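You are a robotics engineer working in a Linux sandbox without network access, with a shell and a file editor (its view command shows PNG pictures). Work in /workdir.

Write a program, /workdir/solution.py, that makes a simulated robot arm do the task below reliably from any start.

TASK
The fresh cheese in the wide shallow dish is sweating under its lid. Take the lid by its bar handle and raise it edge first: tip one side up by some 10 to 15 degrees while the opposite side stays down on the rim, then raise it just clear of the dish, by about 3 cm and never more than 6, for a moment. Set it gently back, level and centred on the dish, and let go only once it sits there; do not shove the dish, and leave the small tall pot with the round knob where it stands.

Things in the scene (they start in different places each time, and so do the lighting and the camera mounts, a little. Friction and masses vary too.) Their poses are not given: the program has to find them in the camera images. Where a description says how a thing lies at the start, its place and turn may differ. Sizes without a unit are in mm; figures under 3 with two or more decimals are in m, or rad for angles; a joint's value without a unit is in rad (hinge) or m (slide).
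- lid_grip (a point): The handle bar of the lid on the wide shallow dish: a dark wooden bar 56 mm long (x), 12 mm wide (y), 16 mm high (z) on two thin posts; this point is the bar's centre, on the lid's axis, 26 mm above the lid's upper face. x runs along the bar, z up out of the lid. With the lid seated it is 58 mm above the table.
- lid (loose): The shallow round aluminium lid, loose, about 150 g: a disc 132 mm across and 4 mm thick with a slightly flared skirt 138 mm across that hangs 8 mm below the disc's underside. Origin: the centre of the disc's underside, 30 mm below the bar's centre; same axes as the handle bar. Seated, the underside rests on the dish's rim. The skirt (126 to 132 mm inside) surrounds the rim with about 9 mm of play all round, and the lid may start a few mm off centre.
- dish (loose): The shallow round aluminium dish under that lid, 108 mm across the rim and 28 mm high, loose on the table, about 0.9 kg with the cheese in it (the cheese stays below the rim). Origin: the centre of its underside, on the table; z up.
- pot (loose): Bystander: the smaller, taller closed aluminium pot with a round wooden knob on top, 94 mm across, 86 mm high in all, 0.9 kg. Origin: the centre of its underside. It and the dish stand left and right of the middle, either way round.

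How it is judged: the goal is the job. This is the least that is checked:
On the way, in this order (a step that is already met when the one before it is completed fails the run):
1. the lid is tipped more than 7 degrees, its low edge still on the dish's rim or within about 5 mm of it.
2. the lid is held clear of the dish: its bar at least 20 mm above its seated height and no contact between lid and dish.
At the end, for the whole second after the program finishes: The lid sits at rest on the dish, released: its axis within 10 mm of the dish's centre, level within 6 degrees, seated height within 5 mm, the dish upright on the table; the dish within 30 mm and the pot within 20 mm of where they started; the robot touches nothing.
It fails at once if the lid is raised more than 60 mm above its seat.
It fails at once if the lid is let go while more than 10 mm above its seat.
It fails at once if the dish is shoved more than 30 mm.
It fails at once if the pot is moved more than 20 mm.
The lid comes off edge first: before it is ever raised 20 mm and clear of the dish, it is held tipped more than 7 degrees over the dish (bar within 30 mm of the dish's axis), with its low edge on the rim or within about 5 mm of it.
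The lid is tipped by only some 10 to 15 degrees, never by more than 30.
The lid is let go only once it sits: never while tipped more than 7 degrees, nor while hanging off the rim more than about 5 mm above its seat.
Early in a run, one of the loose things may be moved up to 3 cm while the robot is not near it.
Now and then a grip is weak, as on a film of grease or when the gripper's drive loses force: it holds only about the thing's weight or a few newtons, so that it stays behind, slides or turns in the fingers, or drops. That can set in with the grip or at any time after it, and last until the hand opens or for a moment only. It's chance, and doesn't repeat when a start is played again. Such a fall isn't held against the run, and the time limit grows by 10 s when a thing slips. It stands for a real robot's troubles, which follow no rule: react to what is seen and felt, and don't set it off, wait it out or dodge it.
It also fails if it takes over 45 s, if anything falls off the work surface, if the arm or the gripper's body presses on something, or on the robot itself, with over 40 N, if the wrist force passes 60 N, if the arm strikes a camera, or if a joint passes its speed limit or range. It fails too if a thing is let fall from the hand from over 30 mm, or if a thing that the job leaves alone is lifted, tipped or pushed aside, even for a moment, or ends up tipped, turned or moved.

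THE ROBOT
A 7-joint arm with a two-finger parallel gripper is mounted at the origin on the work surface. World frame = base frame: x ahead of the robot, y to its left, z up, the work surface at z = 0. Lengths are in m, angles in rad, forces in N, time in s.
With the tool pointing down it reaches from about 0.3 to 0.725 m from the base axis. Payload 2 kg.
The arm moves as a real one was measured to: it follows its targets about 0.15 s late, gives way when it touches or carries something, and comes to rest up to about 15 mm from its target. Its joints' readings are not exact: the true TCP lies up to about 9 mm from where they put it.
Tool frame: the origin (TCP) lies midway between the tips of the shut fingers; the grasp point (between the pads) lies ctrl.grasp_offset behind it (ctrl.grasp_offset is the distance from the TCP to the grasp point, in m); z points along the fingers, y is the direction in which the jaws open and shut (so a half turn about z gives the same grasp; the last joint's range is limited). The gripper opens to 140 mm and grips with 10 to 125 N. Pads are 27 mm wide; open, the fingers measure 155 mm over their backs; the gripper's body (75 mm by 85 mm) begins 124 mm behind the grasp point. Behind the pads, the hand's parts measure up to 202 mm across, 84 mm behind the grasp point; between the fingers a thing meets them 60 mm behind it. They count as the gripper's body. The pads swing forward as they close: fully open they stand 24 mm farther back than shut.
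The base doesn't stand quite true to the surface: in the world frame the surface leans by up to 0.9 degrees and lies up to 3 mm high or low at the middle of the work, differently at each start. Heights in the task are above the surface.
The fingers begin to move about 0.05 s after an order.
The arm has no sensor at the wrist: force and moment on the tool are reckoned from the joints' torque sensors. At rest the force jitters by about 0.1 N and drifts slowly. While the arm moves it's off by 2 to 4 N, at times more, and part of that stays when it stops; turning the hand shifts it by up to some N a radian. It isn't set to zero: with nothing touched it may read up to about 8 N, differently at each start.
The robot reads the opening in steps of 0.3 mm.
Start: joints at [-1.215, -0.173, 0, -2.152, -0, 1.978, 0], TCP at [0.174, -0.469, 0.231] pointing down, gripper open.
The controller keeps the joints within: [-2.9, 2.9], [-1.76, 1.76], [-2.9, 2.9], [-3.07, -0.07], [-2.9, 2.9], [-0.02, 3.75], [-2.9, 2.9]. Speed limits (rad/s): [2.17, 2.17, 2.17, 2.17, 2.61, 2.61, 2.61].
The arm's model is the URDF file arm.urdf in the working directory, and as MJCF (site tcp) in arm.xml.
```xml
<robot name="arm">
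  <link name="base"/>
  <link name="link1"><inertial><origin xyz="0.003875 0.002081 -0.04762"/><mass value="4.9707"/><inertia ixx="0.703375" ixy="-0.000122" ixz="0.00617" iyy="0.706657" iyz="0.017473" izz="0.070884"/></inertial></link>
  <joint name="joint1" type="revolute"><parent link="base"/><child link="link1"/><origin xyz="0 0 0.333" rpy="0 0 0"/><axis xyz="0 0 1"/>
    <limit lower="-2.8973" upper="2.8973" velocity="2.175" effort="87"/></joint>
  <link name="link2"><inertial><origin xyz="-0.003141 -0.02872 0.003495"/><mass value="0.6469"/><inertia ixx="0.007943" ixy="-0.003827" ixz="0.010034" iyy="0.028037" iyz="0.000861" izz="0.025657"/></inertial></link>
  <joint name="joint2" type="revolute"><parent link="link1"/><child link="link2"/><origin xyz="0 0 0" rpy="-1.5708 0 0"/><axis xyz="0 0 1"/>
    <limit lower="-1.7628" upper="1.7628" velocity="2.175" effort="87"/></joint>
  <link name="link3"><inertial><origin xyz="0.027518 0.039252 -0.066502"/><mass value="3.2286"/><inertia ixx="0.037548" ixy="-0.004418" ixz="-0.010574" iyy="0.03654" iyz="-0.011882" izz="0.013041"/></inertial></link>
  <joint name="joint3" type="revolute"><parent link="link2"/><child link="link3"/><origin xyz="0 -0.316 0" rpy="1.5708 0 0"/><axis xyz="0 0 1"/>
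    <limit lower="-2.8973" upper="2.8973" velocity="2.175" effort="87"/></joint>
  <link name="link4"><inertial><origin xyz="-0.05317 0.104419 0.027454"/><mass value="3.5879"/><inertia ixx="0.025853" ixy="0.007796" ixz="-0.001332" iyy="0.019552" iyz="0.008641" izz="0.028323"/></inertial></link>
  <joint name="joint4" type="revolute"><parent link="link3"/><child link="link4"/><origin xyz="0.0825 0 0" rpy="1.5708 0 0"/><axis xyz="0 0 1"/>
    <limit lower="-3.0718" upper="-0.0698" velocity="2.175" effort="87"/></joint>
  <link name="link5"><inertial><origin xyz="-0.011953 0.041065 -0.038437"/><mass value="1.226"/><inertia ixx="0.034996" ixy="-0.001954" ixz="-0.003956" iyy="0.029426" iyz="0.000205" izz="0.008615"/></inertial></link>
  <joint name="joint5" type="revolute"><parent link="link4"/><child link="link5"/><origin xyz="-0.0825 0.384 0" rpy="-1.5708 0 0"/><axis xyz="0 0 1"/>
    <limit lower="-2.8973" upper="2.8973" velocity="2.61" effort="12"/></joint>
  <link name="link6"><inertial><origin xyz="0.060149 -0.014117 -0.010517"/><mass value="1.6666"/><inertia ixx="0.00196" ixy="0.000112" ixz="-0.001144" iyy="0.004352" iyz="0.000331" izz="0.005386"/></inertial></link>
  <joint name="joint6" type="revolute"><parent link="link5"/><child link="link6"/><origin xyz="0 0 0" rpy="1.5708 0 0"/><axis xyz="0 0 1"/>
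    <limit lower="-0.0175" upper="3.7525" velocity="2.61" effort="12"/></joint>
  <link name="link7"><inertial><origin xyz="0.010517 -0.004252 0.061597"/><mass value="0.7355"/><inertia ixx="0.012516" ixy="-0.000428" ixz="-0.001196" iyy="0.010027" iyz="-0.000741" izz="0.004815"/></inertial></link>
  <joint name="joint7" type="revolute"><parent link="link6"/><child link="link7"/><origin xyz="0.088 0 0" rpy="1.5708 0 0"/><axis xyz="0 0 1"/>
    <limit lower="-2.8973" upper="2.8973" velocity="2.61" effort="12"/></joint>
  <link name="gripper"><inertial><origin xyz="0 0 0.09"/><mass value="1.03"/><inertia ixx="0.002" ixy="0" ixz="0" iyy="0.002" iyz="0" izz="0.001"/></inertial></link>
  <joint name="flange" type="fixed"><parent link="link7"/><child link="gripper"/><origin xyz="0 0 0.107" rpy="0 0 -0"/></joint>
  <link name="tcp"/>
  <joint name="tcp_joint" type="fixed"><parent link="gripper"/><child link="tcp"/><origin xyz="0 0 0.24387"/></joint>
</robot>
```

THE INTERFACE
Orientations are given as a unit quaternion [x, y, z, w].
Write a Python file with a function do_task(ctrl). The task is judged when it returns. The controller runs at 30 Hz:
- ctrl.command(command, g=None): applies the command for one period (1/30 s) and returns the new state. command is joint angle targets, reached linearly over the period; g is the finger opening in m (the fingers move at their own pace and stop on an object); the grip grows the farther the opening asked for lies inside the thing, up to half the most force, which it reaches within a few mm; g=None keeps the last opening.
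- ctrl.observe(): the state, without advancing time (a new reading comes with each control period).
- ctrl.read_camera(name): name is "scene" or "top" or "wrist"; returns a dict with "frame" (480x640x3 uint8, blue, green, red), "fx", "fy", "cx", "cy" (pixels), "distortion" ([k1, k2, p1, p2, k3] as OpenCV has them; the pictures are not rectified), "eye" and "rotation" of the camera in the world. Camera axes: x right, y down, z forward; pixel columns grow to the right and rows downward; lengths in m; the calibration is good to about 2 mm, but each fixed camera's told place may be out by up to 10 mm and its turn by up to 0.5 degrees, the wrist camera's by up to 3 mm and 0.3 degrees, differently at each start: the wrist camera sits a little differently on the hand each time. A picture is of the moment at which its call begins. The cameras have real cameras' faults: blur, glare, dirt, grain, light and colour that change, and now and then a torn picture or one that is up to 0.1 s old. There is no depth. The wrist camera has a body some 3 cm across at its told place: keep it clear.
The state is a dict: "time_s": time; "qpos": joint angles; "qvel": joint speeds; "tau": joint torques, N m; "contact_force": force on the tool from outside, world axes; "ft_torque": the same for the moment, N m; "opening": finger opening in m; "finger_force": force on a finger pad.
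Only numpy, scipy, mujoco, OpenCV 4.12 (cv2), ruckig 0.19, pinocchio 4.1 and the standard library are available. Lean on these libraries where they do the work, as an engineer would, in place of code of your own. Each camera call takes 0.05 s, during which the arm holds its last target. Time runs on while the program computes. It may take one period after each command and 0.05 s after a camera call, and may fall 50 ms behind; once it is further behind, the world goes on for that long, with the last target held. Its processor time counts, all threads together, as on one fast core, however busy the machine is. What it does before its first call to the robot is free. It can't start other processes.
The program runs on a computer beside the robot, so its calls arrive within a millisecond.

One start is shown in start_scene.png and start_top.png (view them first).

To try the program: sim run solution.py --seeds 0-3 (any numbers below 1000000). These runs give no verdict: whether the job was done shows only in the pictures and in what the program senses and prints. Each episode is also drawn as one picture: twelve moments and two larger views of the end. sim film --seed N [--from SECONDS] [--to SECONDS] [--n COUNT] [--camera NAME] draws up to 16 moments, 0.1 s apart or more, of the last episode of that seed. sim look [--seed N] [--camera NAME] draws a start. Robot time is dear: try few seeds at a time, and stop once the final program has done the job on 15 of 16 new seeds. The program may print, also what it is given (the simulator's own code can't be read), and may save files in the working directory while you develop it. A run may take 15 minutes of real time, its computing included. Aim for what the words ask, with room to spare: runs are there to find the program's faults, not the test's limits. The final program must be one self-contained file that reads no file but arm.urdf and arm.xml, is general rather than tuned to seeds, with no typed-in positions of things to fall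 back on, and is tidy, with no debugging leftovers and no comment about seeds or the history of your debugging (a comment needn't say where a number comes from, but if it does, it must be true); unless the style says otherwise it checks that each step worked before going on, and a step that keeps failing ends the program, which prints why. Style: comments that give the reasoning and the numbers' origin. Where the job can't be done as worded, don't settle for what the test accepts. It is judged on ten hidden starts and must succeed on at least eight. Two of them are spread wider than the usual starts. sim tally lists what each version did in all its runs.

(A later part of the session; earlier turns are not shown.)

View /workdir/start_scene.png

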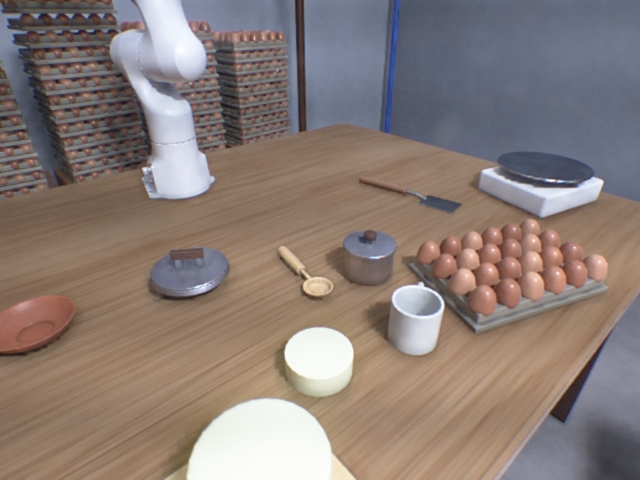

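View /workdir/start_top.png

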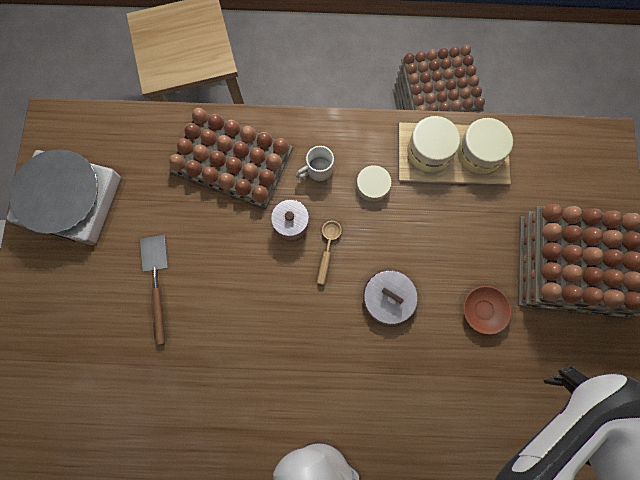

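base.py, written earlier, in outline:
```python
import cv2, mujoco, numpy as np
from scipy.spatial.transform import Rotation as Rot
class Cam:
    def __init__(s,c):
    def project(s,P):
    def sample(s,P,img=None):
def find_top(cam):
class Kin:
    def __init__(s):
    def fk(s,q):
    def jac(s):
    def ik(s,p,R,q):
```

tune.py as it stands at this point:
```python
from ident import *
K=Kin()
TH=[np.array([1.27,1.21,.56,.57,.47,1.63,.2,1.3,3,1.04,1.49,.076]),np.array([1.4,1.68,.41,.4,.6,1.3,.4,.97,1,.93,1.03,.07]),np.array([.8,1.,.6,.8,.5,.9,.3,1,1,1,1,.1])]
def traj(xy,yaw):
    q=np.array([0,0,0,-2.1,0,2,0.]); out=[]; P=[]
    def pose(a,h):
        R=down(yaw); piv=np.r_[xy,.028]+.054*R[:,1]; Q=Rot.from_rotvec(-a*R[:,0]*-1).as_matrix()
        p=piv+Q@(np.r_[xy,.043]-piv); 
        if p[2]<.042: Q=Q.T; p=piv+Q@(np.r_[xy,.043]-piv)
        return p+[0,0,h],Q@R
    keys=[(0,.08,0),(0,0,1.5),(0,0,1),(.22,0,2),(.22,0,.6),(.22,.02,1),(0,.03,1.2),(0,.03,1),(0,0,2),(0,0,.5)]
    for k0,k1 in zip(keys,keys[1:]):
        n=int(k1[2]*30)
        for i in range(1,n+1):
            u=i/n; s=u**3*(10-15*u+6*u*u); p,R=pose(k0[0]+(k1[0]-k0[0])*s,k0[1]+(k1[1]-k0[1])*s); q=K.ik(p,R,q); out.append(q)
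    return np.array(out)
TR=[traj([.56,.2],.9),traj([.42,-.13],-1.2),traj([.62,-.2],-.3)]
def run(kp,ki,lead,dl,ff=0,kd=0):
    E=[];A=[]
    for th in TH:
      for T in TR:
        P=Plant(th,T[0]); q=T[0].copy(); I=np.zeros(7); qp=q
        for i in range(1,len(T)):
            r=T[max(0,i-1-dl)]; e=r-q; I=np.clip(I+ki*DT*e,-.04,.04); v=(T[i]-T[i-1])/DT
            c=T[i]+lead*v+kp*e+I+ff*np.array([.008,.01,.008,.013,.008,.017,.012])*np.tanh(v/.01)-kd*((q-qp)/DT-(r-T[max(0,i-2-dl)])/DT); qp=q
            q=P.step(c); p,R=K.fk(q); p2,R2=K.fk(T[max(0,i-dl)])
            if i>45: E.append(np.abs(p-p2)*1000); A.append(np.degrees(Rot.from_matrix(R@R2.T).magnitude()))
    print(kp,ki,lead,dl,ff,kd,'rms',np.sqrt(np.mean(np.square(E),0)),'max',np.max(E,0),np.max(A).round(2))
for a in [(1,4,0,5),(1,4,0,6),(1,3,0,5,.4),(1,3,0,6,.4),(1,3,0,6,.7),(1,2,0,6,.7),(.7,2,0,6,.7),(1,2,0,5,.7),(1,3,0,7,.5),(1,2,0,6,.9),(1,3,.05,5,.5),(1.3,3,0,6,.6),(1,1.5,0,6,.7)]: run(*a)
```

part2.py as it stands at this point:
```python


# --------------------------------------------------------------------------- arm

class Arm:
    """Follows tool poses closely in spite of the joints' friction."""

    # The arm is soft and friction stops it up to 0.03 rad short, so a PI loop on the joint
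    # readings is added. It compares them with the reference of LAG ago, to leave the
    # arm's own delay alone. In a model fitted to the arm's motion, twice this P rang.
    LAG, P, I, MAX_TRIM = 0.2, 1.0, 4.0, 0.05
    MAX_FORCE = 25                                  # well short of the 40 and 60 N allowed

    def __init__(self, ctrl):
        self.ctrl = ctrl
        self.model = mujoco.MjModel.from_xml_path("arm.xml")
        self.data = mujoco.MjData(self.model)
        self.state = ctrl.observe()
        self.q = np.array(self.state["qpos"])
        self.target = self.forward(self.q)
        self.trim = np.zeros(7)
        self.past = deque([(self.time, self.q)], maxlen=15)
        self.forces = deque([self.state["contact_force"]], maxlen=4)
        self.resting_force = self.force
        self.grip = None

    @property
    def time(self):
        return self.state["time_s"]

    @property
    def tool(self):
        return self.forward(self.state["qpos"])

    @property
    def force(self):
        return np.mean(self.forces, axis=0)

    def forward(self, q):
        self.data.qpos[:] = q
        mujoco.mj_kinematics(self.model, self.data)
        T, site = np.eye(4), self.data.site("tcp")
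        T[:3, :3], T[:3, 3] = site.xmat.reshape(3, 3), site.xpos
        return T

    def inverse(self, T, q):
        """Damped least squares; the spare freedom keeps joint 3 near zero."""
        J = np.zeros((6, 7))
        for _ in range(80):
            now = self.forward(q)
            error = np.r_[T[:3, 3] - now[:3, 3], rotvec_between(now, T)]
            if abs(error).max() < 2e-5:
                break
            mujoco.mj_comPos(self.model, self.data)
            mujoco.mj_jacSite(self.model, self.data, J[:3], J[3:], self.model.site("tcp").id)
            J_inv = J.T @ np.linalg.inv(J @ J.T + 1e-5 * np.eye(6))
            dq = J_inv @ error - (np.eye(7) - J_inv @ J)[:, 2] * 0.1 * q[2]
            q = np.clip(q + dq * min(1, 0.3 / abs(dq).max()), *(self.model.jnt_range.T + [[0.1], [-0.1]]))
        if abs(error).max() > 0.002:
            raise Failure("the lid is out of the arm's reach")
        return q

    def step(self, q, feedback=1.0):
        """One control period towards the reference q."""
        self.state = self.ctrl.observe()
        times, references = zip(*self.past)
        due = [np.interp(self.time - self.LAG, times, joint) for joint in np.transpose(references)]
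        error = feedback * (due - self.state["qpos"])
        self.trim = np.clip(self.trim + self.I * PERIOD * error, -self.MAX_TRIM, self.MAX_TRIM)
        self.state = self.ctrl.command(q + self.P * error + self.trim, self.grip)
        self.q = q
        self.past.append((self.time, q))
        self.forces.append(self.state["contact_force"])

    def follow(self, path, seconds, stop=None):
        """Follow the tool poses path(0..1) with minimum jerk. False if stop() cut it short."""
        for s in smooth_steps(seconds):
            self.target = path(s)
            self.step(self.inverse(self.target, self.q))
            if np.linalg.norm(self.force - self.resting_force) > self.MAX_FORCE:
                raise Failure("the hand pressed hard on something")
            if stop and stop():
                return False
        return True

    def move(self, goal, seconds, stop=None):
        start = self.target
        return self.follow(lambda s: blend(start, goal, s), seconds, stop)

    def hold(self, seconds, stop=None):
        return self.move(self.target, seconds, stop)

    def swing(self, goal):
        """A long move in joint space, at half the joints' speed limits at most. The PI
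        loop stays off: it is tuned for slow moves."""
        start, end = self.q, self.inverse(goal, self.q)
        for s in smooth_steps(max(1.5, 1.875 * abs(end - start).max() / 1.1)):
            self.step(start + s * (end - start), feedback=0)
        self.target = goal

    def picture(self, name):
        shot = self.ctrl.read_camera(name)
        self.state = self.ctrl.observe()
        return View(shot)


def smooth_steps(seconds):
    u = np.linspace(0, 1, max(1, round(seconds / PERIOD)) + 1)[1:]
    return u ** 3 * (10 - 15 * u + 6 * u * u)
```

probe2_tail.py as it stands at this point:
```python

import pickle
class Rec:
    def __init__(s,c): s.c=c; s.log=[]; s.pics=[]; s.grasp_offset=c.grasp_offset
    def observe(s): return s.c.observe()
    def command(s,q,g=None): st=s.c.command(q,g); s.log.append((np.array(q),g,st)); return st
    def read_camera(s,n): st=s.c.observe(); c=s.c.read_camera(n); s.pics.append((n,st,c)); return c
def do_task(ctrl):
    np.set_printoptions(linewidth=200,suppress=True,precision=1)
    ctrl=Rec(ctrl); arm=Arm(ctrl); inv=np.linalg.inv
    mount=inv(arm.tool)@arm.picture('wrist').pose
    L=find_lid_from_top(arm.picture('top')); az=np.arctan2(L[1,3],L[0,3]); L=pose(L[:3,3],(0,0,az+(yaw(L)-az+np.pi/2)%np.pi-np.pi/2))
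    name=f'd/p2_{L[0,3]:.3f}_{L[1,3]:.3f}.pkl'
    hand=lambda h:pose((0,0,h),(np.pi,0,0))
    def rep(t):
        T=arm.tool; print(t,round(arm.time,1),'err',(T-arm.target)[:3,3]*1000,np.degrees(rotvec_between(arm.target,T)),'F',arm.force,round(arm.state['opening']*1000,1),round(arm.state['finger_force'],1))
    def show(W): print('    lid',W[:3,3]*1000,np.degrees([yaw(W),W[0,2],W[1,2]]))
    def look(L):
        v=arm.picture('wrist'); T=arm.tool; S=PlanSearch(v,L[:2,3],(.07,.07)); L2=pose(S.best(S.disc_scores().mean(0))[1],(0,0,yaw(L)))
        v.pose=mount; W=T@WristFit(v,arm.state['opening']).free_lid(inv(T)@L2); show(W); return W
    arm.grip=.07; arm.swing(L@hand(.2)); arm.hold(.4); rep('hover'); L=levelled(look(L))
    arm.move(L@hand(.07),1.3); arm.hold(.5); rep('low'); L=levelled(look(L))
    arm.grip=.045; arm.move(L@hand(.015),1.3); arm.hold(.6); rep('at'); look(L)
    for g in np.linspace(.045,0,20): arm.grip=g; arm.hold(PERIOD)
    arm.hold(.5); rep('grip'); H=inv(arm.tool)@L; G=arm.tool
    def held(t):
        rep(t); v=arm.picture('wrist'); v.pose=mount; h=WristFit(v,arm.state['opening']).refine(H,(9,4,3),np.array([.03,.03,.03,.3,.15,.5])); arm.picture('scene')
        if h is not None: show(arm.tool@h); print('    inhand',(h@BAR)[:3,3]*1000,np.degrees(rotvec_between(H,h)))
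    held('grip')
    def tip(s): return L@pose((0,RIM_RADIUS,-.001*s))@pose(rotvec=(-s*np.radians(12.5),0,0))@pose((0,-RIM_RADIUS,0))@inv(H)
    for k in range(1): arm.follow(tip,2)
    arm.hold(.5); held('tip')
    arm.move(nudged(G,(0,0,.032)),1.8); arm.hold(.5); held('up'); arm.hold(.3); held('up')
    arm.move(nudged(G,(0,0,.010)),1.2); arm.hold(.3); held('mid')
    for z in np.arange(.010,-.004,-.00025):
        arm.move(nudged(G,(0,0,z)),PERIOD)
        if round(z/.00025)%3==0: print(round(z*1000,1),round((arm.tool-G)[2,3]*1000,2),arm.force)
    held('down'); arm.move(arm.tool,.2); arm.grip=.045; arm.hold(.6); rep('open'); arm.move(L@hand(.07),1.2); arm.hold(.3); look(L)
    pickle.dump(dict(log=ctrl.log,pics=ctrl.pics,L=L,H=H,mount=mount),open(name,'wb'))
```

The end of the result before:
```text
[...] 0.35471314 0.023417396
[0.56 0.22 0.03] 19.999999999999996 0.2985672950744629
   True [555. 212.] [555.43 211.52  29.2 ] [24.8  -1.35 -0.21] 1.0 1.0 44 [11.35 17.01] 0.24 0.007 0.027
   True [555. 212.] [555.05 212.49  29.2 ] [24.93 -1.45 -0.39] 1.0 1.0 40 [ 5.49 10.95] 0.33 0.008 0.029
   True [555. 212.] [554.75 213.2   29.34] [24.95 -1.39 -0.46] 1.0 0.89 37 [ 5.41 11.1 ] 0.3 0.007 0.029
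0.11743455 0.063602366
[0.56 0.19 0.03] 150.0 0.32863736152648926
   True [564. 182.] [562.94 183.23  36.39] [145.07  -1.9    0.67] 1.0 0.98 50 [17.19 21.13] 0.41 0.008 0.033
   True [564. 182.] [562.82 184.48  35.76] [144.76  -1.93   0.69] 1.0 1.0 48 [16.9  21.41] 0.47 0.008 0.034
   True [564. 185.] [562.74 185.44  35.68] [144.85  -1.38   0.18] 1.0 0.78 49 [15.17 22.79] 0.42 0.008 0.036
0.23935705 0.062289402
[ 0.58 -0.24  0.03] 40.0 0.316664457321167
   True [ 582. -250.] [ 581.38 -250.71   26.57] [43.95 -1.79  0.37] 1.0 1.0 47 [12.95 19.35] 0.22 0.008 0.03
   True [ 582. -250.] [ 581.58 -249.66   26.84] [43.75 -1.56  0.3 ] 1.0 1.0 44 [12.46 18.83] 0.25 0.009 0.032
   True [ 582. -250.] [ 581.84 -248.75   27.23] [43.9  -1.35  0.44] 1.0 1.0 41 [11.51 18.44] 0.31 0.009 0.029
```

```bash
cd /workdir; sim run probe2.py --seeds 0-2; python - <<'E'
import glob,pickle
exec(open('part1.py').read())
rows=[]
for f in sorted(glob.glob('d/p2*')):
    D=pickle.load(open(f,'rb')); W=[p for p in D['pics'] if p[0]=='wrist']; S=[p for p in D['pics'] if p[0]=='scene']; row=[]
    for i in (4,5): row.append(cv2.resize(W[i][2]['frame'][130:430,185:485],(480,480)))
    for i in (1,2):
        v=View(S[i][2]); u=v.project(D['L'][:3,3]+[0,0,.01]); row.append(cv2.resize(cv2.getRectSubPix(v.image,(120,120),tuple(map(float,u))),None,fx=4,fy=4,interpolation=cv2.INTER_CUBIC))
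    rows.append(np.hstack(row))
cv2.imwrite('m.png',np.vstack(rows))
E
```

View /workdir/m.png

```text
seed 0: stopped at 5.99 s: the program stopped with an error, or used up its computing time (5.99 s, 0.29 s of it while the program computed)
  peaks (forces smoothed over 0.04 s; joint_speed as a share of its limit): {'wrist_N': 33.84, 'joint_speed': 0.51}
  printed:
    Traceback (most recent call last):
      File "/workdir/probe2.py", line 387, in do_task
        arm.grip=.045; arm.move(L@hand(.015),1.3); arm.hold(.6); rep('at'); look(L)
                       ~~~~~~~~^^^^^^^^^^^^^^^^^^
      File "/workdir/probe2.py", line 343, in move
        return self.follow(lambda s: blend(start, goal, s), seconds, stop)
               ~~~~~~~~~~~^^^^^^^^^^^^^^^^^^^^^^^^^^^^^^^^^^^^^^^^^^^^^^^^
      File "/workdir/probe2.py", line 336, in follow
        raise Failure("the hand pressed hard on something")
    program.Failure: the hand pressed hard on something
    hover 2.9 err [ 1.3  0.2 -0.8] [-0.   0.1  0.1] F [-2.6  0.2 -2.2] 70.1 0.0
        lid [560.8 186.4  36.2] [-34.7  -1.3   0.4]
    low 4.8 err [  6.  -19.8   1.3] [-0.2 -0.1 -1.4] F [-0.7 -4.1 -2. ] 70.1 0.0
        lid [557.9 198.7  36.2] [-33.8  -1.6  -0.5]
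seed 1: ran (20.06 s, 0.33 s of it while the program computed)
  peaks (forces smoothed over 0.04 s; joint_speed as a share of its limit): {'wrist_N': 4.92, 'joint_speed': 0.36}
  printed:
    hover 2.3 err [ 0.5 -0.3  0.8] [ 0.1 -0.2  0. ] F [ 0.4 -2.1 -1.7] 70.1 0.0
        lid [ 410.3 -150.2   28.5] [-62.2   0.1   2.1]
    low 4.1 err [ 0.2 -2.6  1.9] [ 0.  -0.1 -0.7] F [ 0.1 -0.9 -2.1] 70.1 0.0
        lid [ 411.7 -148.    29.3] [-62.1   0.1   1.3]
    at 6.1 err [0.3 0.4 0.6] [-0.  -0.1  0.2] F [-1.2 -1.7  0.6] 45.1 0.0
        lid [ 412.4 -147.    29.8] [-62.    0.1   1.2]
    grip 7.3 err [ 0.8 -0.   0.4] [-0.  -0.1  0.2] F [-0.7 -0.4  4.7] 9.4 61.2
    grip 7.3 err [ 0.8 -0.   0.4] [-0.  -0.1  0.2] F [-0.7 -0.4  4.7] 9.4 61.2
        lid [ 409.  -149.4   29.6] [-61.9   0.9   1. ]
        inhand [ -0.6   3.  -14.8] [-1.3  0.4 -0.1]
    tip 9.9 err [ 0.4 -0.6  0.2] [-0.1 -0.   0. ] F [ 1.5 -0.2  0.8] 10.6 31.9
        lid [ 411.1 -148.5   41. ] [-62.2  10.9   5.5]
        inhand [ -0.7   3.  -14.8] [ 0.3 -0.3  0.1]
    up 12.3 err [ 0.3 -0.7  0.5] [-0.1 -0.4  0. ] F [ 0.6 -2.2 -1.8] 10.6 31.4
        lid [ 409.6 -148.8   61.7] [-61.9   0.3  -0.3]
        inhand [ -0.7   3.  -14.5] [-0.3 -0.7 -0.1]
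    up 12.7 err [ 0.5 -0.1  0.5] [-0.1 -0.4  0.1] F [-0.1 -1.9 -0.3] 10.6 31.4
        lid [ 409.7 -148.6   61.7] [-61.8   0.2  -0.3]
        inhand [ -0.8   3.  -14.5] [-0.4 -0.6 -0.2]
    mid 14.3 err [ 0.3 -0.   0.2] [ 0.   0.1 -0. ] F [ 0.4 -0.4 -1.8] 10.6 31.4
        lid [ 408.6 -148.2   39.3] [-61.9   0.8  -0.3]
        inhand [ -0.8   3.  -14.8] [-0.4 -0.6 -0.2]
    9.8 9.57 [-0.4 -0.8 -2.3]
    9.0 9.75 [-0.8 -0.8 -2.8]
    8.2 9.89 [ 0.1 -0.1 -2.7]
    7.5 9.69 [ 0.3 -0.2 -2.4]
    6.7 8.98 [ 0.5 -0.3 -2.3]
    6.0 8.08 [-0.2  0.3 -2.1]
    5.2 7.29 [-0.  -0.9 -2. ]
    4.5 6.3 [-0.2 -2.  -1.4]
    3.7 5.18 [ 0.2 -2.  -2.2]
    3.0 4.39 [ 0.5 -1.5 -3. ]
    2.2 3.96 [ 0.8 -1.8 -2.4]
    1.5 3.52 [ 0.8 -2.1 -2.4]
    0.7 2.65 [ 0.1 -2.3 -2.9]
    -0.0 1.49 [-0.3 -1.6 -2.6]
    -0.8 0.7 [-1.  -0.7 -1.9]
    -1.5 0.74 [-1.9 -0.7 -1.1]
    -2.3 0.67 [-2.1 -0.9 -0.6]
    -3.0 0.39 [-1.9 -1.2  1. ]
    -3.8 -0.04 [-2.1 -1.2  2.8]
    down 16.3 err [0.6 0.1 3.7] [-0.  -0.1  0. ] F [-2.1 -1.2  2.8] 10.6 32.2
        lid [ 409.6 -149.2   28.7] [-62.1   0.9   0.8]
        inhand [ -0.8   3.1 -14.9] [-1.3  0.2  0. ]
    open 17.2 err [ 0.6 -0.3 -1.7] [-0.  -0.1 -0. ] F [-1.2 -1.3  0.3] 45.1 0.0
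        lid [ 409.1 -150.3   29.3] [-62.    0.1   1.4]
seed 2: stopped at 5.89 s: the program stopped with an error, or used up its computing time (5.89 s, 0.29 s of it while the program computed)
  peaks (forces smoothed over 0.04 s; joint_speed as a share of its limit): {'wrist_N': 33.09, 'joint_speed': 0.53}
  printed:
    Traceback (most recent call last):
      File "/workdir/probe2.py", line 387, in do_task
        arm.grip=.045; arm.move(L@hand(.015),1.3); arm.hold(.6); rep('at'); look(L)
                       ~~~~~~~~^^^^^^^^^^^^^^^^^^
      File "/workdir/probe2.py", line 343, in move
        return self.follow(lambda s: blend(start, goal, s), seconds, stop)
               ~~~~~~~~~~~^^^^^^^^^^^^^^^^^^^^^^^^^^^^^^^^^^^^^^^^^^^^^^^^
      File "/workdir/probe2.py", line 336, in follow
        raise Failure("the hand pressed hard on something")
    program.Failure: the hand pressed hard on something
    hover 3.0 err [ 1.4 -0.2 -0.7] [-0.1  0.1  0.3] F [-0.1  0.6 -3.5] 70.1 0.0
        lid [554.7 212.6  28.5] [25.1 -1.4  0.1]
    low 4.9 err [  7.1 -19.6   1.2] [-0.1 -0.1 -1.4] F [ 2.1 -3.8 -2.2] 70.1 0.0
        lid [550.4 225.1  29.6] [26.3 -0.7 -0.6]
seed 0 drawn, picture: /workdir/pics/film_11_0.png
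seed 1 drawn, picture: /workdir/pics/film_11_1.png
seed 2 drawn, picture: /workdir/pics/film_11_2.png
3 run
```

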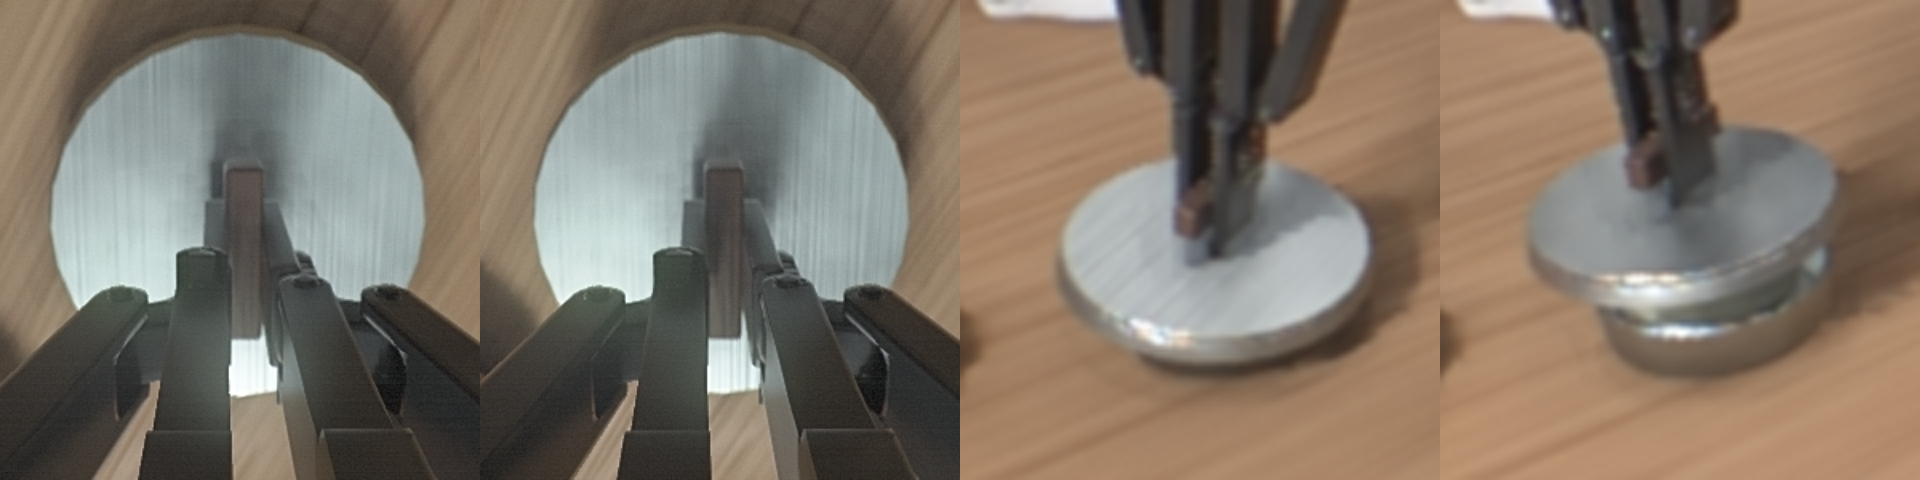

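```bash
cd /workdir; sed -n '/^import pickle/,/def read_camera/p' probe2_tail.py > rec.py; cat > probe3_tail.py <<'E'
def do_task(ctrl):
    ctrl=Rec(ctrl); arm=Arm(ctrl); arm.grip=.05; rng=np.random.default_rng(0)
    for r in (.66,.42):
        T=pose((r,0.05,.25),(np.pi,0,0)); arm.P=arm.I=0; arm.swing(T); arm.hold(.5); 
        for ax in range(3):
            d=np.eye(3)[ax]
            for t in np.arange(0,3.5,PERIOD): arm.move(nudged(T,d*.014*np.sin(2*np.pi*(.4*t+.257*t*t))*min(1,(3.5-t)*3)),PERIOD)
        for ax in range(3):
            d=np.eye(3)[ax]
            for t in np.arange(0,2,PERIOD): arm.move(nudged(T,0*d,d*.06*np.sin(2*np.pi*(.5*t+.25*t*t))),PERIOD)
    pickle.dump(ctrl.log,open('d/p3.pkl','wb'))
E
cat part1.py part2.py rec.py probe3_tail.py > probe3.py; sim run probe3.py --seeds 0
cat > ident.py <<'E'
from base import *; import glob,pickle
from scipy.optimize import least_squares
np.set_printoptions(linewidth=200,suppress=True,precision=4)
class Plant:
    def __init__(s,th,q0):
        s.m=mujoco.MjModel.from_xml_path('arm.xml'); s.m.opt.gravity[:]=0; s.m.opt.timestep=1/300; s.m.opt.integrator=3
        s.d=mujoco.MjData(s.m); s.d.qpos[:]=q0; s.m.dof_frictionloss[:]=th[:7]; s.m.dof_solimp[:,:2]=.99; s.m.dof_solref[:,0]=.007
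        s.Kq=np.array([40,30,50,25,35,25,10.])*th[13]; s.m.dof_damping[:]=np.array([4,6,5,5,3,2,1.])*th[9]
        s.Kx=np.r_[[750*th[7]]*3,[15*th[8]]*3]; s.Dx=np.r_[[37]*3,[2]*3]*th[10]; s.last=q0.copy(); s.J=np.zeros((6,7)); s.delay=th[11]*300; s.h=[q0.copy()]*100; s.off=th[12]-.3
    def step(s,qc):
        n=min(int(s.delay),90); fr=s.delay-int(s.delay)
        for k in range(10):
            s.h.append(s.last+(qc-s.last)*(k+1)/10); f=s.h[-1-n]*(1-fr)+s.h[-2-n]*fr
            mujoco.mj_step1(s.m,s.d); mujoco.mj_jac(s.m,s.d,s.J[:3],s.J[3:],s.d.site_xpos[0]+s.off*s.d.site_xmat[0][2::3],8); e=f-s.d.qpos
            s.d.qfrc_applied[:]=s.Kq*e+s.J.T@(s.Kx*(s.J@e)-s.Dx*(s.J@s.d.qvel))+s.d.qfrc_bias
            mujoco.mj_step2(s.m,s.d)
        s.last=qc.copy(); return s.d.qpos.copy()
if __name__=='__main__':
    L=pickle.load(open('d/p3.pkl','rb')); C=np.array([l[0] for l in L]); Q=np.array([l[2]['qpos'] for l in L])
    def res(x):
        P=Plant(np.exp(x),Q[0]); return (np.array([P.step(c) for c in C])-Q).ravel()
    x0=np.log([1,1,.8,1,.5,.5,.2,.8,1,1,1,.04,.06,1]); print(res(x0).std())
    r=least_squares(lambda x:np.r_[res(x),.003*(x-x0)],x0,max_nfev=25); print(list(np.exp(r.x).round(3)),res(r.x).reshape(-1,7).std(0)); np.save('th.npy',np.exp(r.x))
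    K=Kin(); M=res(r.x).reshape(-1,7)+Q
    for i in range(180,340,3): print(i,[round(K.fk(a[i])[0][1]*1000,1) for a in (C,Q,M)])
E
python ident.py | sed 's/np.float64//g'
```

```text
seed 0: ran (38.73 s)
  peaks (forces smoothed over 0.04 s; joint_speed as a share of its limit): {'wrist_N': 3.98, 'joint_speed': 0.52}
seed 0 drawn, picture: /workdir/pics/film_12_0.png
1 run
0.007568823123141968
[(0.943), (1.484), (0.705), (0.671), (0.923), (0.815), (0.417), (1.191), (1.364), (1.082), (1.231), (0.074), (0.038), (0.856)] [0.0012 0.0024 0.0016 0.002  0.0015 0.001  0.0011]
180 [(52.4), (46.3), (45.8)]
183 [(56.3), (46.8), (46.4)]
186 [(59.9), (49.6), (49.5)]
189 [(62.7), (53.9), (53.9)]
192 [(64.0), (57.9), (57.6)]
195 [(63.0), (60.0), (59.6)]
198 [(59.5), (60.1), (59.8)]
201 [(53.7), (58.6), (58.1)]
204 [(46.5), (54.1), (53.4)]
207 [(40.0), (47.1), (46.3)]
210 [(36.3), (38.9), (38.3)]
213 [(37.2), (32.6), (32.3)]
216 [(43.2), (31.0), (30.8)]
219 [(52.3), (34.4), (34.0)]
222 [(60.8), (42.5), (42.3)]
225 [(64.0), (53.3), (53.0)]
228 [(59.5), (61.3), (60.6)]
231 [(49.2), (61.6), (60.6)]
234 [(39.1), (53.9), (52.9)]
237 [(36.3), (41.1), (40.2)]
240 [(43.6), (31.2), (30.9)]
243 [(56.2), (32.1), (32.2)]
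246 [(63.9), (44.1), (44.1)]
249 [(59.2), (58.8), (58.3)]
252 [(45.6), (64.2), (62.6)]
255 [(36.3), (54.6), (52.6)]
258 [(41.4), (37.6), (36.2)]
261 [(56.3), (29.8), (29.7)]
264 [(64.0), (40.4), (40.9)]
267 [(54.4), (58.7), (58.5)]
270 [(39.0), (64.4), (62.4)]
273 [(38.4), (50.1), (47.1)]
276 [(53.0), (32.9), (31.3)]
279 [(55.6), (35.3), (36.0)]
282 [(50.2), (50.3), (51.1)]
285 [(50.0), (55.7), (54.0)]
288 [(50.0), (51.5), (49.1)]
291 [(50.0), (48.3), (46.8)]
294 [(50.0), (48.1), (46.9)]
297 [(50.0), (48.1), (47.0)]
300 [(50.0), (48.1), (47.0)]
303 [(50.0), (48.1), (47.0)]
306 [(50.0), (48.0), (46.9)]
309 [(50.0), (47.9), (46.8)]
312 [(50.0), (47.5), (46.5)]
315 [(50.0), (47.3), (46.2)]
318 [(50.0), (47.3), (46.2)]
321 [(50.0), (47.3), (46.3)]
324 [(50.0), (47.4), (46.4)]
327 [(50.0), (47.8), (46.7)]
330 [(50.0), (48.1), (47.1)]
333 [(50.0), (48.2), (47.1)]
336 [(50.0), (48.2), (47.1)]
339 [(50.0), (47.9), (46.7)]
```

```bash
cd /workdir; python - <<'E'
s=open('tune.py').read()
s=s[:s.index('def run')].replace(s[s.index('TH='):s.index('def traj')],'''t0=np.load('th.npy'); TH=[t0,t0*np.r_[[1.3]*7,1,1,.9,.9,1.1,1,1],t0*np.r_[[.7]*7,1,1,1,1,1,1,1]]
''').replace('(0,.08,0),(0,0,1.5)','(0,.18,0),(0,.06,1.4),(0,.06,.5),(0,0,1.3)').replace('[.62,-.2]','[.66,-.2]')
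s+='''
def ctl(P,T,kp,ki,ks,dl,ff,kick=0,v0=.02):
    q=T[0].copy(); I=np.zeros(7); qp=q; P.d.qvel[0]=kick; out=[]
    for i in range(1,len(T)):
        e=T[max(0,i-1-dl)]-q; I=np.clip(I+(ki+ks*np.exp(-((q-qp)/DT/v0)**2))*DT*e,-.05,.05); v=(T[i]-T[i-1])/DT; qp=q
        q=P.step(T[i]+kp*e+I+ff*np.array([.008,.01,.008,.013,.008,.017,.012])*np.tanh(v/.01)); out.append(q)
    return out
def run(*a):
    E=[];A=[]
    for th in TH:
      for T in TR:
        for i,q in enumerate(ctl(Plant(th,T[0]),T,*a),1):
            p,R=K.fk(q); p2,R2=K.fk(T[max(0,i-a[3])])
            if i>100: E.append(np.abs(p-p2)*1000); A.append(np.degrees(Rot.from_matrix(R@R2.T).magnitude()))
    T=np.tile(TR[2][0],(150,1)); o=np.array(ctl(Plant(TH[1]*np.r_[[.01]*7,[1]*7],T[0]),T,*a,kick=.3))-T[1:]
    print(a,'rms',np.sqrt(np.mean(np.square(E),0)).round(2),'max',np.max(E,0).round(1),np.max(A).round(2),'ring',abs(o[:30]).max().round(4),abs(o[60:90]).max().round(4),abs(o[120:]).max().round(4))
for a in [(1,4,0,6,0),(0,2,0,6,0),(0,3,0,6,0),(.25,2.5,0,6,0),(.25,2.5,0,6,.4),(0,2.5,0,6,.5),(0,2,0,6,.7),(.2,2,3,6,0),(0,2,3,6,0),(0,2,6,6,0),(.2,1.5,5,6,0),(.2,1.5,3,6,.3),(.2,2,3,7,0),(.2,2,3,5,.3),(0,1.5,4,6,.3)]: run(*a)
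'''
open('tune.py','w').write(s)
E
python tune.py
```

```text
(1, 4, 0, 6, 0) rms [ 96.62 112.2   43.97] max [1392.3  940.   656.9] 60.19 ring 0.0527 0.5998 1.2635
(0, 2, 0, 6, 0) rms [2.55 2.46 1.54] max [11.1 12.8  9.3] 3.48 ring 0.0165 0.0 0.0
(0, 3, 0, 6, 0) rms [2.36 2.23 1.5 ] max [11.3 14.1  8.7] 3.03 ring 0.0165 0.0001 0.0
(0.25, 2.5, 0, 6, 0) rms [2.01 1.98 1.25] max [ 9.4 11.2  7.7] 2.99 ring 0.0165 0.0002 0.0
(0.25, 2.5, 0, 6, 0.4) rms [2.07 2.28 1.62] max [ 9.3 11.2  7.3] 2.62 ring 0.0165 0.0002 0.0
(0, 2.5, 0, 6, 0.5) rms [2.56 2.84 2.16] max [10.6 12.8  8.7] 2.69 ring 0.0165 0.0001 0.0
(0, 2, 0, 6, 0.7) rms [2.79 3.31 2.66] max [ 9.5 15.3  8.4] 2.64 ring 0.0165 0.0 0.0
(0.2, 2, 3, 6, 0) rms [1.79 1.95 1.19] max [ 7.8 12.   5.7] 2.11 ring 0.0165 0.0005 0.0001
(0, 2, 3, 6, 0) rms [2.08 2.3  1.38] max [ 9.  13.6  6.1] 2.11 ring 0.0165 0.0004 0.0001
(0, 2, 6, 6, 0) rms [2.86 2.95 2.52] max [10.9 18.9 17.3] 1.88 ring 0.0165 0.0036 0.0028
(0.2, 1.5, 5, 6, 0) rms [1.94 2.26 1.36] max [ 8.6 11.5  6.2] 1.54 ring 0.0165 0.0012 0.0007
(0.2, 1.5, 3, 6, 0.3) rms [2.24 2.4  1.61] max [ 7.1 10.   5.6] 1.97 ring 0.0165 0.0003 0.0001
(0.2, 2, 3, 7, 0) rms [1.84 1.99 1.3 ] max [ 6.7 11.8  6. ] 1.79 ring 0.0165 0.0005 0.0001
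(0.2, 2, 3, 5, 0.3) rms [2.05 2.08 1.42] max [7.7 9.2 6. ] 1.92 ring 0.0165 0.0005 0.0001
(0, 1.5, 4, 6, 0.3) rms [2.56 2.75 1.9 ] max [ 8.6 10.   7.8] 1.87 ring 0.0165 0.0007 0.0001
```

```bash
cd /workdir; python - <<'E'
s=open('tune.py').read()
s=s[:s.index('def ctl')].replace('(.22,0,2)','(.22,0,2.5)').replace('(.22,.02,1),(0,.03,1.2)','(0,.032,2.5)')
s+='''
def gains(q):
    K.fk(q); mujoco.mj_comPos(K.m,K.d); J=np.zeros((6,7)); mujoco.mj_jac(K.m,K.d,J[:3],J[3:],K.d.xpos[8],8)
    return np.diag([34,26,43,21,30,21,8.6])+J.T@np.diag([890]*3+[20]*3)@J, np.diag([4.3,6.5,5.4,5.4,3.2,2.2,1.1])+J.T@np.diag([45]*3+[2.5]*3)@J
F=np.array([.94,1.48,.7,.67,.9,.8,.4])
def ctl(P,T,kp,ki,ks,dl,ff,vs=.01,kick=0,v0=.02):
    q=T[0].copy(); I=np.zeros(7); qp=q; P.d.qvel[0]=kick; out=[]
    for i in range(1,len(T)):
        e=T[max(0,i-1-dl)]-q; I=np.clip(I+(ki+ks*np.exp(-((q-qp)/DT/v0)**2))*DT*e,-.05,.05); v=(T[i]-T[i-1])/DT; qp=q
        Kp,Kd=gains(T[i])
        q=P.step(T[i]+kp*e+I+np.linalg.solve(Kp,Kd@v+ff*F*np.tanh(v/vs))); out.append(q)
    return out
def run(*a):
    E=[];A=[]
    for th in TH:
      for T in TR:
        for i,q in enumerate(ctl(Plant(th,T[0]),T,*a),1):
            p,R=K.fk(q); p2,R2=K.fk(T[max(0,i-a[3])])
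            if i>100: E.append(np.abs(p-p2)*1000); A.append(np.degrees(Rot.from_matrix(R@R2.T).magnitude()))
    T=np.tile(TR[2][0],(150,1)); o=np.array(ctl(Plant(TH[1]*np.r_[[.01]*7,[1]*7],T[0]),T,*a,kick=.3))-T[1:]
    print(a,'rms',np.sqrt(np.mean(np.square(E),0)).round(2),'max',np.max(E,0).round(1),np.max(A).round(2),'ring',abs(o[:30]).max().round(4),abs(o[60:90]).max().round(4),abs(o[120:]).max().round(4))
for a in [(0,0,0,2,1),(.25,2.5,0,2,0),(.25,2.5,0,2,.5),(.25,2.5,0,2,1),(.25,2.5,0,3,.5),(.25,2.5,0,3,.8),(.25,2.5,0,3,.5,.003),(.25,2.5,0,3,.8,.003),(.25,2.5,0,3,.5,.03),(.25,2.5,0,3,1,.03),(.25,2.5,2,3,.5),(.25,2.5,2,3,0),(.25,1.5,0,3,.8),(.4,3,0,3,.5)]: run(*a)
'''
open('tune.py','w').write(s)
E
python tune.py
```

```text
(0, 0, 0, 2, 1) rms [1.09 0.93 0.87] max [3.6 3.  2.6] 0.68 ring 0.0165 0.0001 0.0001
(0.25, 2.5, 0, 2, 0) rms [1.5  1.29 0.85] max [8.1 8.  4.7] 2.9 ring 0.0165 0.0002 0.0
(0.25, 2.5, 0, 2, 0.5) rms [1.02 0.87 0.61] max [5.3 6.1 3.5] 2.02 ring 0.0165 0.0002 0.0
(0.25, 2.5, 0, 2, 1) rms [0.86 0.74 0.58] max [3.8 4.6 2.7] 1.25 ring 0.0165 0.0002 0.0
(0.25, 2.5, 0, 3, 0.5) rms [1.19 0.93 0.69] max [6.1 6.9 4.2] 2.07 ring 0.0165 0.0002 0.0
(0.25, 2.5, 0, 3, 0.8) rms [0.89 0.77 0.61] max [4.7 5.1 3.2] 1.49 ring 0.0165 0.0002 0.0
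(0.25, 2.5, 0, 3, 0.5, 0.003) rms [1.13 0.9  0.67] max [5.5 6.6 3.9] 1.94 ring 0.0165 0.0002 0.0
(0.25, 2.5, 0, 3, 0.8, 0.003) rms [0.79 0.73 0.56] max [3.9 4.6 2.8] 1.31 ring 0.0165 0.0002 0.0
(0.25, 2.5, 0, 3, 0.5, 0.03) rms [1.37 1.04 0.77] max [6.  7.  4.2] 2.33 ring 0.0165 0.0002 0.0
(0.25, 2.5, 0, 3, 1, 0.03) rms [1.05 0.98 0.76] max [4.5 6.2 3.8] 1.74 ring 0.0165 0.0002 0.0
(0.25, 2.5, 2, 3, 0.5) rms [1.13 0.98 0.68] max [5.6 7.2 3.6] 2.05 ring 0.0165 0.0006 0.0
(0.25, 2.5, 2, 3, 0) rms [1.32 1.12 0.73] max [6.4 8.  4. ] 2.41 ring 0.0165 0.0006 0.0
(0.25, 1.5, 0, 3, 0.8) rms [0.83 0.86 0.64] max [4.6 5.  3. ] 1.36 ring 0.0165 0.0003 0.0001
(0.4, 3, 0, 3, 0.5) rms [1.15 0.83 0.71] max [6.  6.8 4.2] 1.95 ring 0.0168 0.0017 0.0001
```

```bash
cd /workdir; cat > part2.py <<'E'


# --------------------------------------------------------------------------- arm

class Arm:
    """Follows tool poses to a few mm in spite of the arm's softness and friction."""

    # Fitted to the arm's response to sine sweeps: springs and dampers at the joints and
    # at the flange, and dry friction in N m. A command leads by what these would hold back.
    JOINT_SPRING, FLANGE_SPRING = np.array([34, 26, 43, 21, 30, 21, 8.6]), np.repeat([890, 20], 3)
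    JOINT_DAMPER, FLANGE_DAMPER = np.array([4.3, 6.5, 5.4, 5.4, 3.2, 2.2, 1.1]), np.repeat([45, 2.5], 3)
    FRICTION, DELAY = np.array([0.94, 1.48, 0.7, 0.67, 0.9, 0.8, 0.4]), 0.075
    # A PI loop removes the rest. The stretched arm resonates at 1.3 Hz and P = 1 makes it swing.
    P, I, MAX_TRIM = 0.25, 2.5, 0.05
    MAX_FORCE = 25                                  # well short of the 40 and 60 N allowed

    def __init__(self, ctrl):
        self.ctrl = ctrl
        self.model = mujoco.MjModel.from_xml_path("arm.xml")
        self.data = mujoco.MjData(self.model)
        self.state = ctrl.observe()
        self.q = np.array(self.state["qpos"])
        self.target = self.forward(self.q)
        self.trim = np.zeros(7)
        self.past = deque([(self.time, self.q)], maxlen=8)
        self.forces = deque([self.state["contact_force"]], maxlen=4)
        self.resting_force = self.force
        self.grip = None

    @property
    def time(self):
        return self.state["time_s"]

    @property
    def tool(self):
        return self.forward(self.state["qpos"])

    @property
    def force(self):
        return np.mean(self.forces, axis=0)

    def forward(self, q):
        self.data.qpos[:] = q
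        mujoco.mj_kinematics(self.model, self.data)
        T, site = np.eye(4), self.data.site("tcp")
        T[:3, :3], T[:3, 3] = site.xmat.reshape(3, 3), site.xpos
        return T

    def jacobian(self, point):
        """Of a point on the hand, at the joint angles last given to forward()."""
        J = np.zeros((6, 7))
        mujoco.mj_comPos(self.model, self.data)
        mujoco.mj_jac(self.model, self.data, J[:3], J[3:], point, self.model.body("gripper").id)
        return J

    def inverse(self, T, q):
        """Damped least squares; the spare freedom keeps joint 3 near zero."""
        low, high = self.model.jnt_range.T + [[0.1], [-0.1]]
        for _ in range(80):
            now = self.forward(q)
            error = np.r_[T[:3, 3] - now[:3, 3], rotvec_between(now, T)]
            if abs(error).max() < 1e-6:
                break
            J = self.jacobian(now[:3, 3].copy())
            J_inv = J.T @ np.linalg.inv(J @ J.T + 1e-5 * np.eye(6))
            dq = J_inv @ error - (np.eye(7) - J_inv @ J)[:, 2] * min(0.3, abs(error).max()) * q[2]
            q = np.clip(q + dq * min(1, 0.3 / abs(dq).max()), low, high)
        if abs(error).max() > 0.002:
            raise Failure("the lid is out of the arm's reach")
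        return q

    def step(self, q):
        """One control period towards the reference q."""
        times, references = zip(*self.past)
        due = [np.interp(self.time - self.DELAY, times, joint) for joint in np.transpose(references)]
        error = due - self.state["qpos"]
        self.trim = np.clip(self.trim + self.I * PERIOD * error, -self.MAX_TRIM, self.MAX_TRIM)

        speed = (q - self.q) / (self.time + PERIOD - times[-1])
        self.forward(q)
        J = self.jacobian(self.data.body("gripper").xpos)
        spring = np.diag(self.JOINT_SPRING) + J.T * self.FLANGE_SPRING @ J
        damper = np.diag(self.JOINT_DAMPER) + J.T * self.FLANGE_DAMPER @ J
        lead = np.linalg.solve(spring, damper @ speed + self.FRICTION * np.tanh(speed / 0.004))

        self.state = self.ctrl.command(q + lead + self.P * error + self.trim, self.grip)
        self.q = q
        self.past.append((self.time, q))
        self.forces.append(self.state["contact_force"])
        if np.linalg.norm(self.force - self.resting_force) > self.MAX_FORCE:
            raise Failure("the hand pressed hard on something")

    def progress(self, seconds):
        """Yields a minimum-jerk 0..1 by the clock, which runs on while pictures are taken."""
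        self.state = self.ctrl.observe()
        start, u = self.time, 0
        self.past.append((start + 1e-6, self.q))
        while u < 1 - 1e-6:
            u = min(1, (self.time + PERIOD - start) / seconds)
            yield u ** 3 * (10 - 15 * u + 6 * u * u)

    def follow(self, path, seconds, stop=None):
        """Follow the tool poses path(0..1). False if stop() cut it short."""
        for s in self.progress(seconds):
            self.target = path(s)
            self.step(self.inverse(self.target, self.q))
            if stop and stop():
                return False
        return True

    def move(self, goal, seconds, stop=None):
        start = self.target
        return self.follow(lambda s: blend(start, goal, s), seconds, stop)

    def hold(self, seconds, stop=None):
        return self.move(self.target, seconds, stop)

    def swing(self, goal):
        """A long move in joint space. Minimum jerk peaks at 1.875 times the mean speed;
        1 rad/s is under half the joints' limits."""
        start, end = self.q, self.inverse(goal, self.q)
        for s in self.progress(max(1.5, 1.875 * abs(end - start).max())):
            self.step(start + s * (end - start))
        self.target = goal

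    def picture(self, name):
        view = View(self.ctrl.read_camera(name))
        self.state = self.ctrl.observe()
        return view
E
python - <<'E'
s=open('probe2_tail.py').read()
s=s.replace("arm.follow(tip,2)","arm.follow(tip,2.5,trk)").replace("arm.move(nudged(G,(0,0,.032)),1.8)","arm.move(nudged(G,(0,0,.032)),2.5,trk)").replace("arm.move(L@hand(.015),1.3)","arm.move(L@hand(.015),1.3,trk)")
s=s.replace("    def rep(t):\n","""    E=[]
    def trk(): E.append((arm.tool-arm.forward(arm.past[-3][1]))[:3,3]*1000)
    def rep(t):
        if E: print('   track',np.min(E,0),np.max(E,0)); E.clear()
""").replace("%3==0","%6==0")
open('probe2_tail.py','w').write(s)
E
cat part1.py part2.py probe2_tail.py > probe2.py; sim run probe2.py --seeds 2-3
```

```text
seed 2: ran (21.5 s, 0.4 s of it while the program computed)
  peaks (forces smoothed over 0.04 s; joint_speed as a share of its limit): {'wrist_N': 6.54, 'joint_speed': 0.47}
  printed:
    hover 2.4 err [-1.2 -9.7 -0.7] [-0.8  0.  -0.8] F [-0.8  0.6 -1.3] 70.1 0.0
        lid [556.  211.6  28.4] [24.9 -1.4 -0. ]
    low 4.3 err [1.5 0.8 0.3] [ 0.2 -0.   0.2] F [-0.7  0.8 -0. ] 70.1 0.0
        lid [555.1 213.1  27.9] [24.9 -1.2 -0.4]
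       track [-1.8 -2.9 -1.6] [1.5 0.8 4.1]
    at 6.2 err [0.3 0.4 0.3] [ 0.  0. -0.] F [-1.8  1.7 -0.3] 45.1 0.0
        lid [554.7 214.1  28.6] [25.  -0.6 -0.3]
    grip 7.5 err [0.5 0.3 0.5] [ 0.  0. -0.] F [-1.8  2.1  1.1] 9.4 61.0
    grip 7.5 err [0.5 0.3 0.5] [ 0.  0. -0.] F [-1.8  2.1  1.1] 9.4 61.0
        lid [555.4 212.6  29.1] [25.2 -0.9  0.2]
        inhand [ -0.9   0.4 -15.6] [-0.6  0.7 -0.2]
       track [-0.5 -0.3 -0.3] [0.5 0.3 0.8]
    tip 10.6 err [0.1 0.3 0.8] [0.1 0.  0. ] F [-1.9  0.6  0.2] 9.4 61.2
        lid [554.8 214.5  40.6] [25.3 -5.9 10.8]
        inhand [ -0.8   0.4 -15.7] [ 0.1  0.7 -0.2]
       track [-1.9 -1.  -4.9] [0.3 0.3 0.8]
    up 13.7 err [ 0.2  0.2 -0.8] [-0.  -0.1  0. ] F [-1.6  0.6 -4.3] 9.4 60.8
        lid [555.9 212.9  60.1] [25.3 -0.9  0.2]
        inhand [ -0.8   0.3 -15.3] [-0.5  0.7 -0.4]
    up 14.1 err [ 0.5  0.2 -0.6] [-0.  -0.1  0. ] F [-0.6  0.6 -5.2] 9.4 60.8
        lid [556.1 212.9  60.2] [25.3 -0.9  0.3]
        inhand [ -0.8   0.3 -15.3] [-0.6  0.6 -0.4]
    mid 15.7 err [ 0.1 -0.   0.2] [ 0.  0. -0.] F [-1.8  2.1 -2.7] 9.4 60.8
        lid [555.5 212.7  39.2] [25.2 -0.9  0.2]
        inhand [ -0.8   0.3 -15.5] [-0.6  0.7 -0.3]
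    9.0 10.15 [-1.9  2.3 -2.8]
    7.5 9.18 [-2.2  2.2 -2. ]
    6.0 6.67 [-0.1  1.  -3.4]
    4.5 5.06 [ 0.6  1.7 -3.9]
    3.0 3.81 [-0.2  1.3 -3.8]
    1.5 2.19 [-1.   0.3 -3.6]
    -0.0 0.57 [-0.9  0.6 -4.5]
    -1.5 0.34 [-1.7  1.  -3.2]
    -3.0 0.3 [-2.1  0.8 -1. ]
    down 17.6 err [ 0.3 -0.   4. ] [-0.1 -0.1 -0. ] F [-2.4  0.8  0.5] 9.4 61.6
        lid [555.8 212.6  29.3] [25.1 -0.9  0.3]
        inhand [ -0.9   0.3 -15.6] [-0.6  0.6 -0.2]
    open 18.6 err [-0.4  0.1 -0.2] [0. 0. 0.] F [-1.3  2.4 -1.6] 45.1 0.0
        lid [556.2 211.8  28.7] [24.2 -0.9 -0.3]
seed 3: ran (21.82 s, 0.33 s of it while the program computed)
  peaks (forces smoothed over 0.04 s; joint_speed as a share of its limit): {'wrist_N': 5.13, 'joint_speed': 0.38}
  printed:
    hover 2.8 err [-1.8 -2.4  0.3] [-0.1  0.  -0.5] F [-2.4 -1.7 -0.7] 70.1 0.0
        lid [ 581.6 -251.7   26. ] [43.8 -1.8  0.3]
    low 4.7 err [ 0.8 -0.2 -0.2] [ 0.1  0.  -0. ] F [-3.3 -0.5  2.4] 70.1 0.0
        lid [ 582.3 -248.7   26.5] [44.  -1.2  0.3]
       track [-2.2 -0.3 -1.2] [0.8 0.5 4.1]
    at 6.6 err [0.2 0.  0.5] [0. 0. 0.] F [-0.8  0.6  1.1] 45.1 0.0
        lid [ 582.4 -247.6   26.9] [44.  -1.2  0.4]
    grip 7.9 err [ 0.2 -0.   0.7] [-0.  0.  0.] F [-1.9 -0.1  4. ] 9.4 61.6
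    grip 7.9 err [ 0.2 -0.   0.7] [-0.  0.  0.] F [-1.9 -0.1  4. ] 9.4 61.6
        lid [ 584.3 -249.4   27.6] [44.  -1.3  0.4]
        inhand [  0.4   1.1 -15.4] [-1.1  0.7  0. ]
       track [-0.5 -0.2 -0.6] [0.5 0.5 0.7]
    tip 11.0 err [-0.3  0.4  0.2] [ 0.1  0.1 -0. ] F [-1.6 -0.1  1.6] 9.4 61.5
        lid [ 582.7 -247.5   39. ] [44.2 -9.4  8.5]
        inhand [  0.4   1.2 -15.6] [-0.4  0.9 -0.1]
       track [-1.6 -0.7 -2.8] [0.6 0.5 0.2]
    up 14.1 err [ 0.5 -0.1 -0.1] [-0.1 -0.1  0. ] F [-1.2  0.8 -3.1] 9.4 61.1
        lid [ 584.7 -249.4   59.2] [44.1 -1.1  0.3]
        inhand [  0.5   1.1 -15.1] [-0.8  0.7 -0.1]
    up 14.5 err [ 0.4 -0.3 -0.1] [-0.1 -0.1 -0. ] F [-1.1  0.7 -3.1] 9.4 61.1
        lid [ 584.5 -249.7   59.2] [44.1 -1.1  0.3]
        inhand [  0.4   1.1 -15.1] [-0.8  0.7 -0.1]
    mid 16.1 err [0.1 0.2 0.1] [ 0.1 -0.   0. ] F [ 1.  -0.6 -0.2] 9.4 61.1
        lid [ 584.2 -249.1   37.4] [44.1 -1.  -0. ]
        inhand [  0.4   1.2 -15.2] [-0.7  0.6 -0.1]
    9.0 10.02 [ 0.7 -0.8  0.1]
    7.5 8.7 [-0.5 -0.9  0.1]
    6.0 6.58 [-2.2 -0.5 -1.2]
    4.5 5.12 [-3.  -0.3 -1.3]
    3.0 3.76 [-1.5  0.5 -0.3]
    1.5 2.08 [-0.6  1.1  0. ]
    -0.0 0.58 [-1.4  1.1 -0.2]
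    -1.5 0.35 [-1.1  1.   1. ]
    -3.0 0.12 [-1.   1.7  3. ]
    down 18.0 err [ 0.5 -0.2  3.8] [-0.1 -0.1 -0. ] F [-1.4  1.7  4.4] 9.4 61.6
        lid [ 584.7 -249.6   27.6] [43.9 -1.3  0.4]
        inhand [  0.4   1.1 -15.4] [-1.1  0.6  0. ]
    open 19.0 err [-0.3  0.2 -0.2] [0. 0. 0.] F [0.2 0.4 0.9] 45.1 0.0
        lid [ 584.3 -250.6   26.9] [43.8 -1.2  0.5]
seed 2 drawn, picture: /workdir/pics/film_14_2.png
seed 3 drawn, picture: /workdir/pics/film_14_3.png
2 run
```

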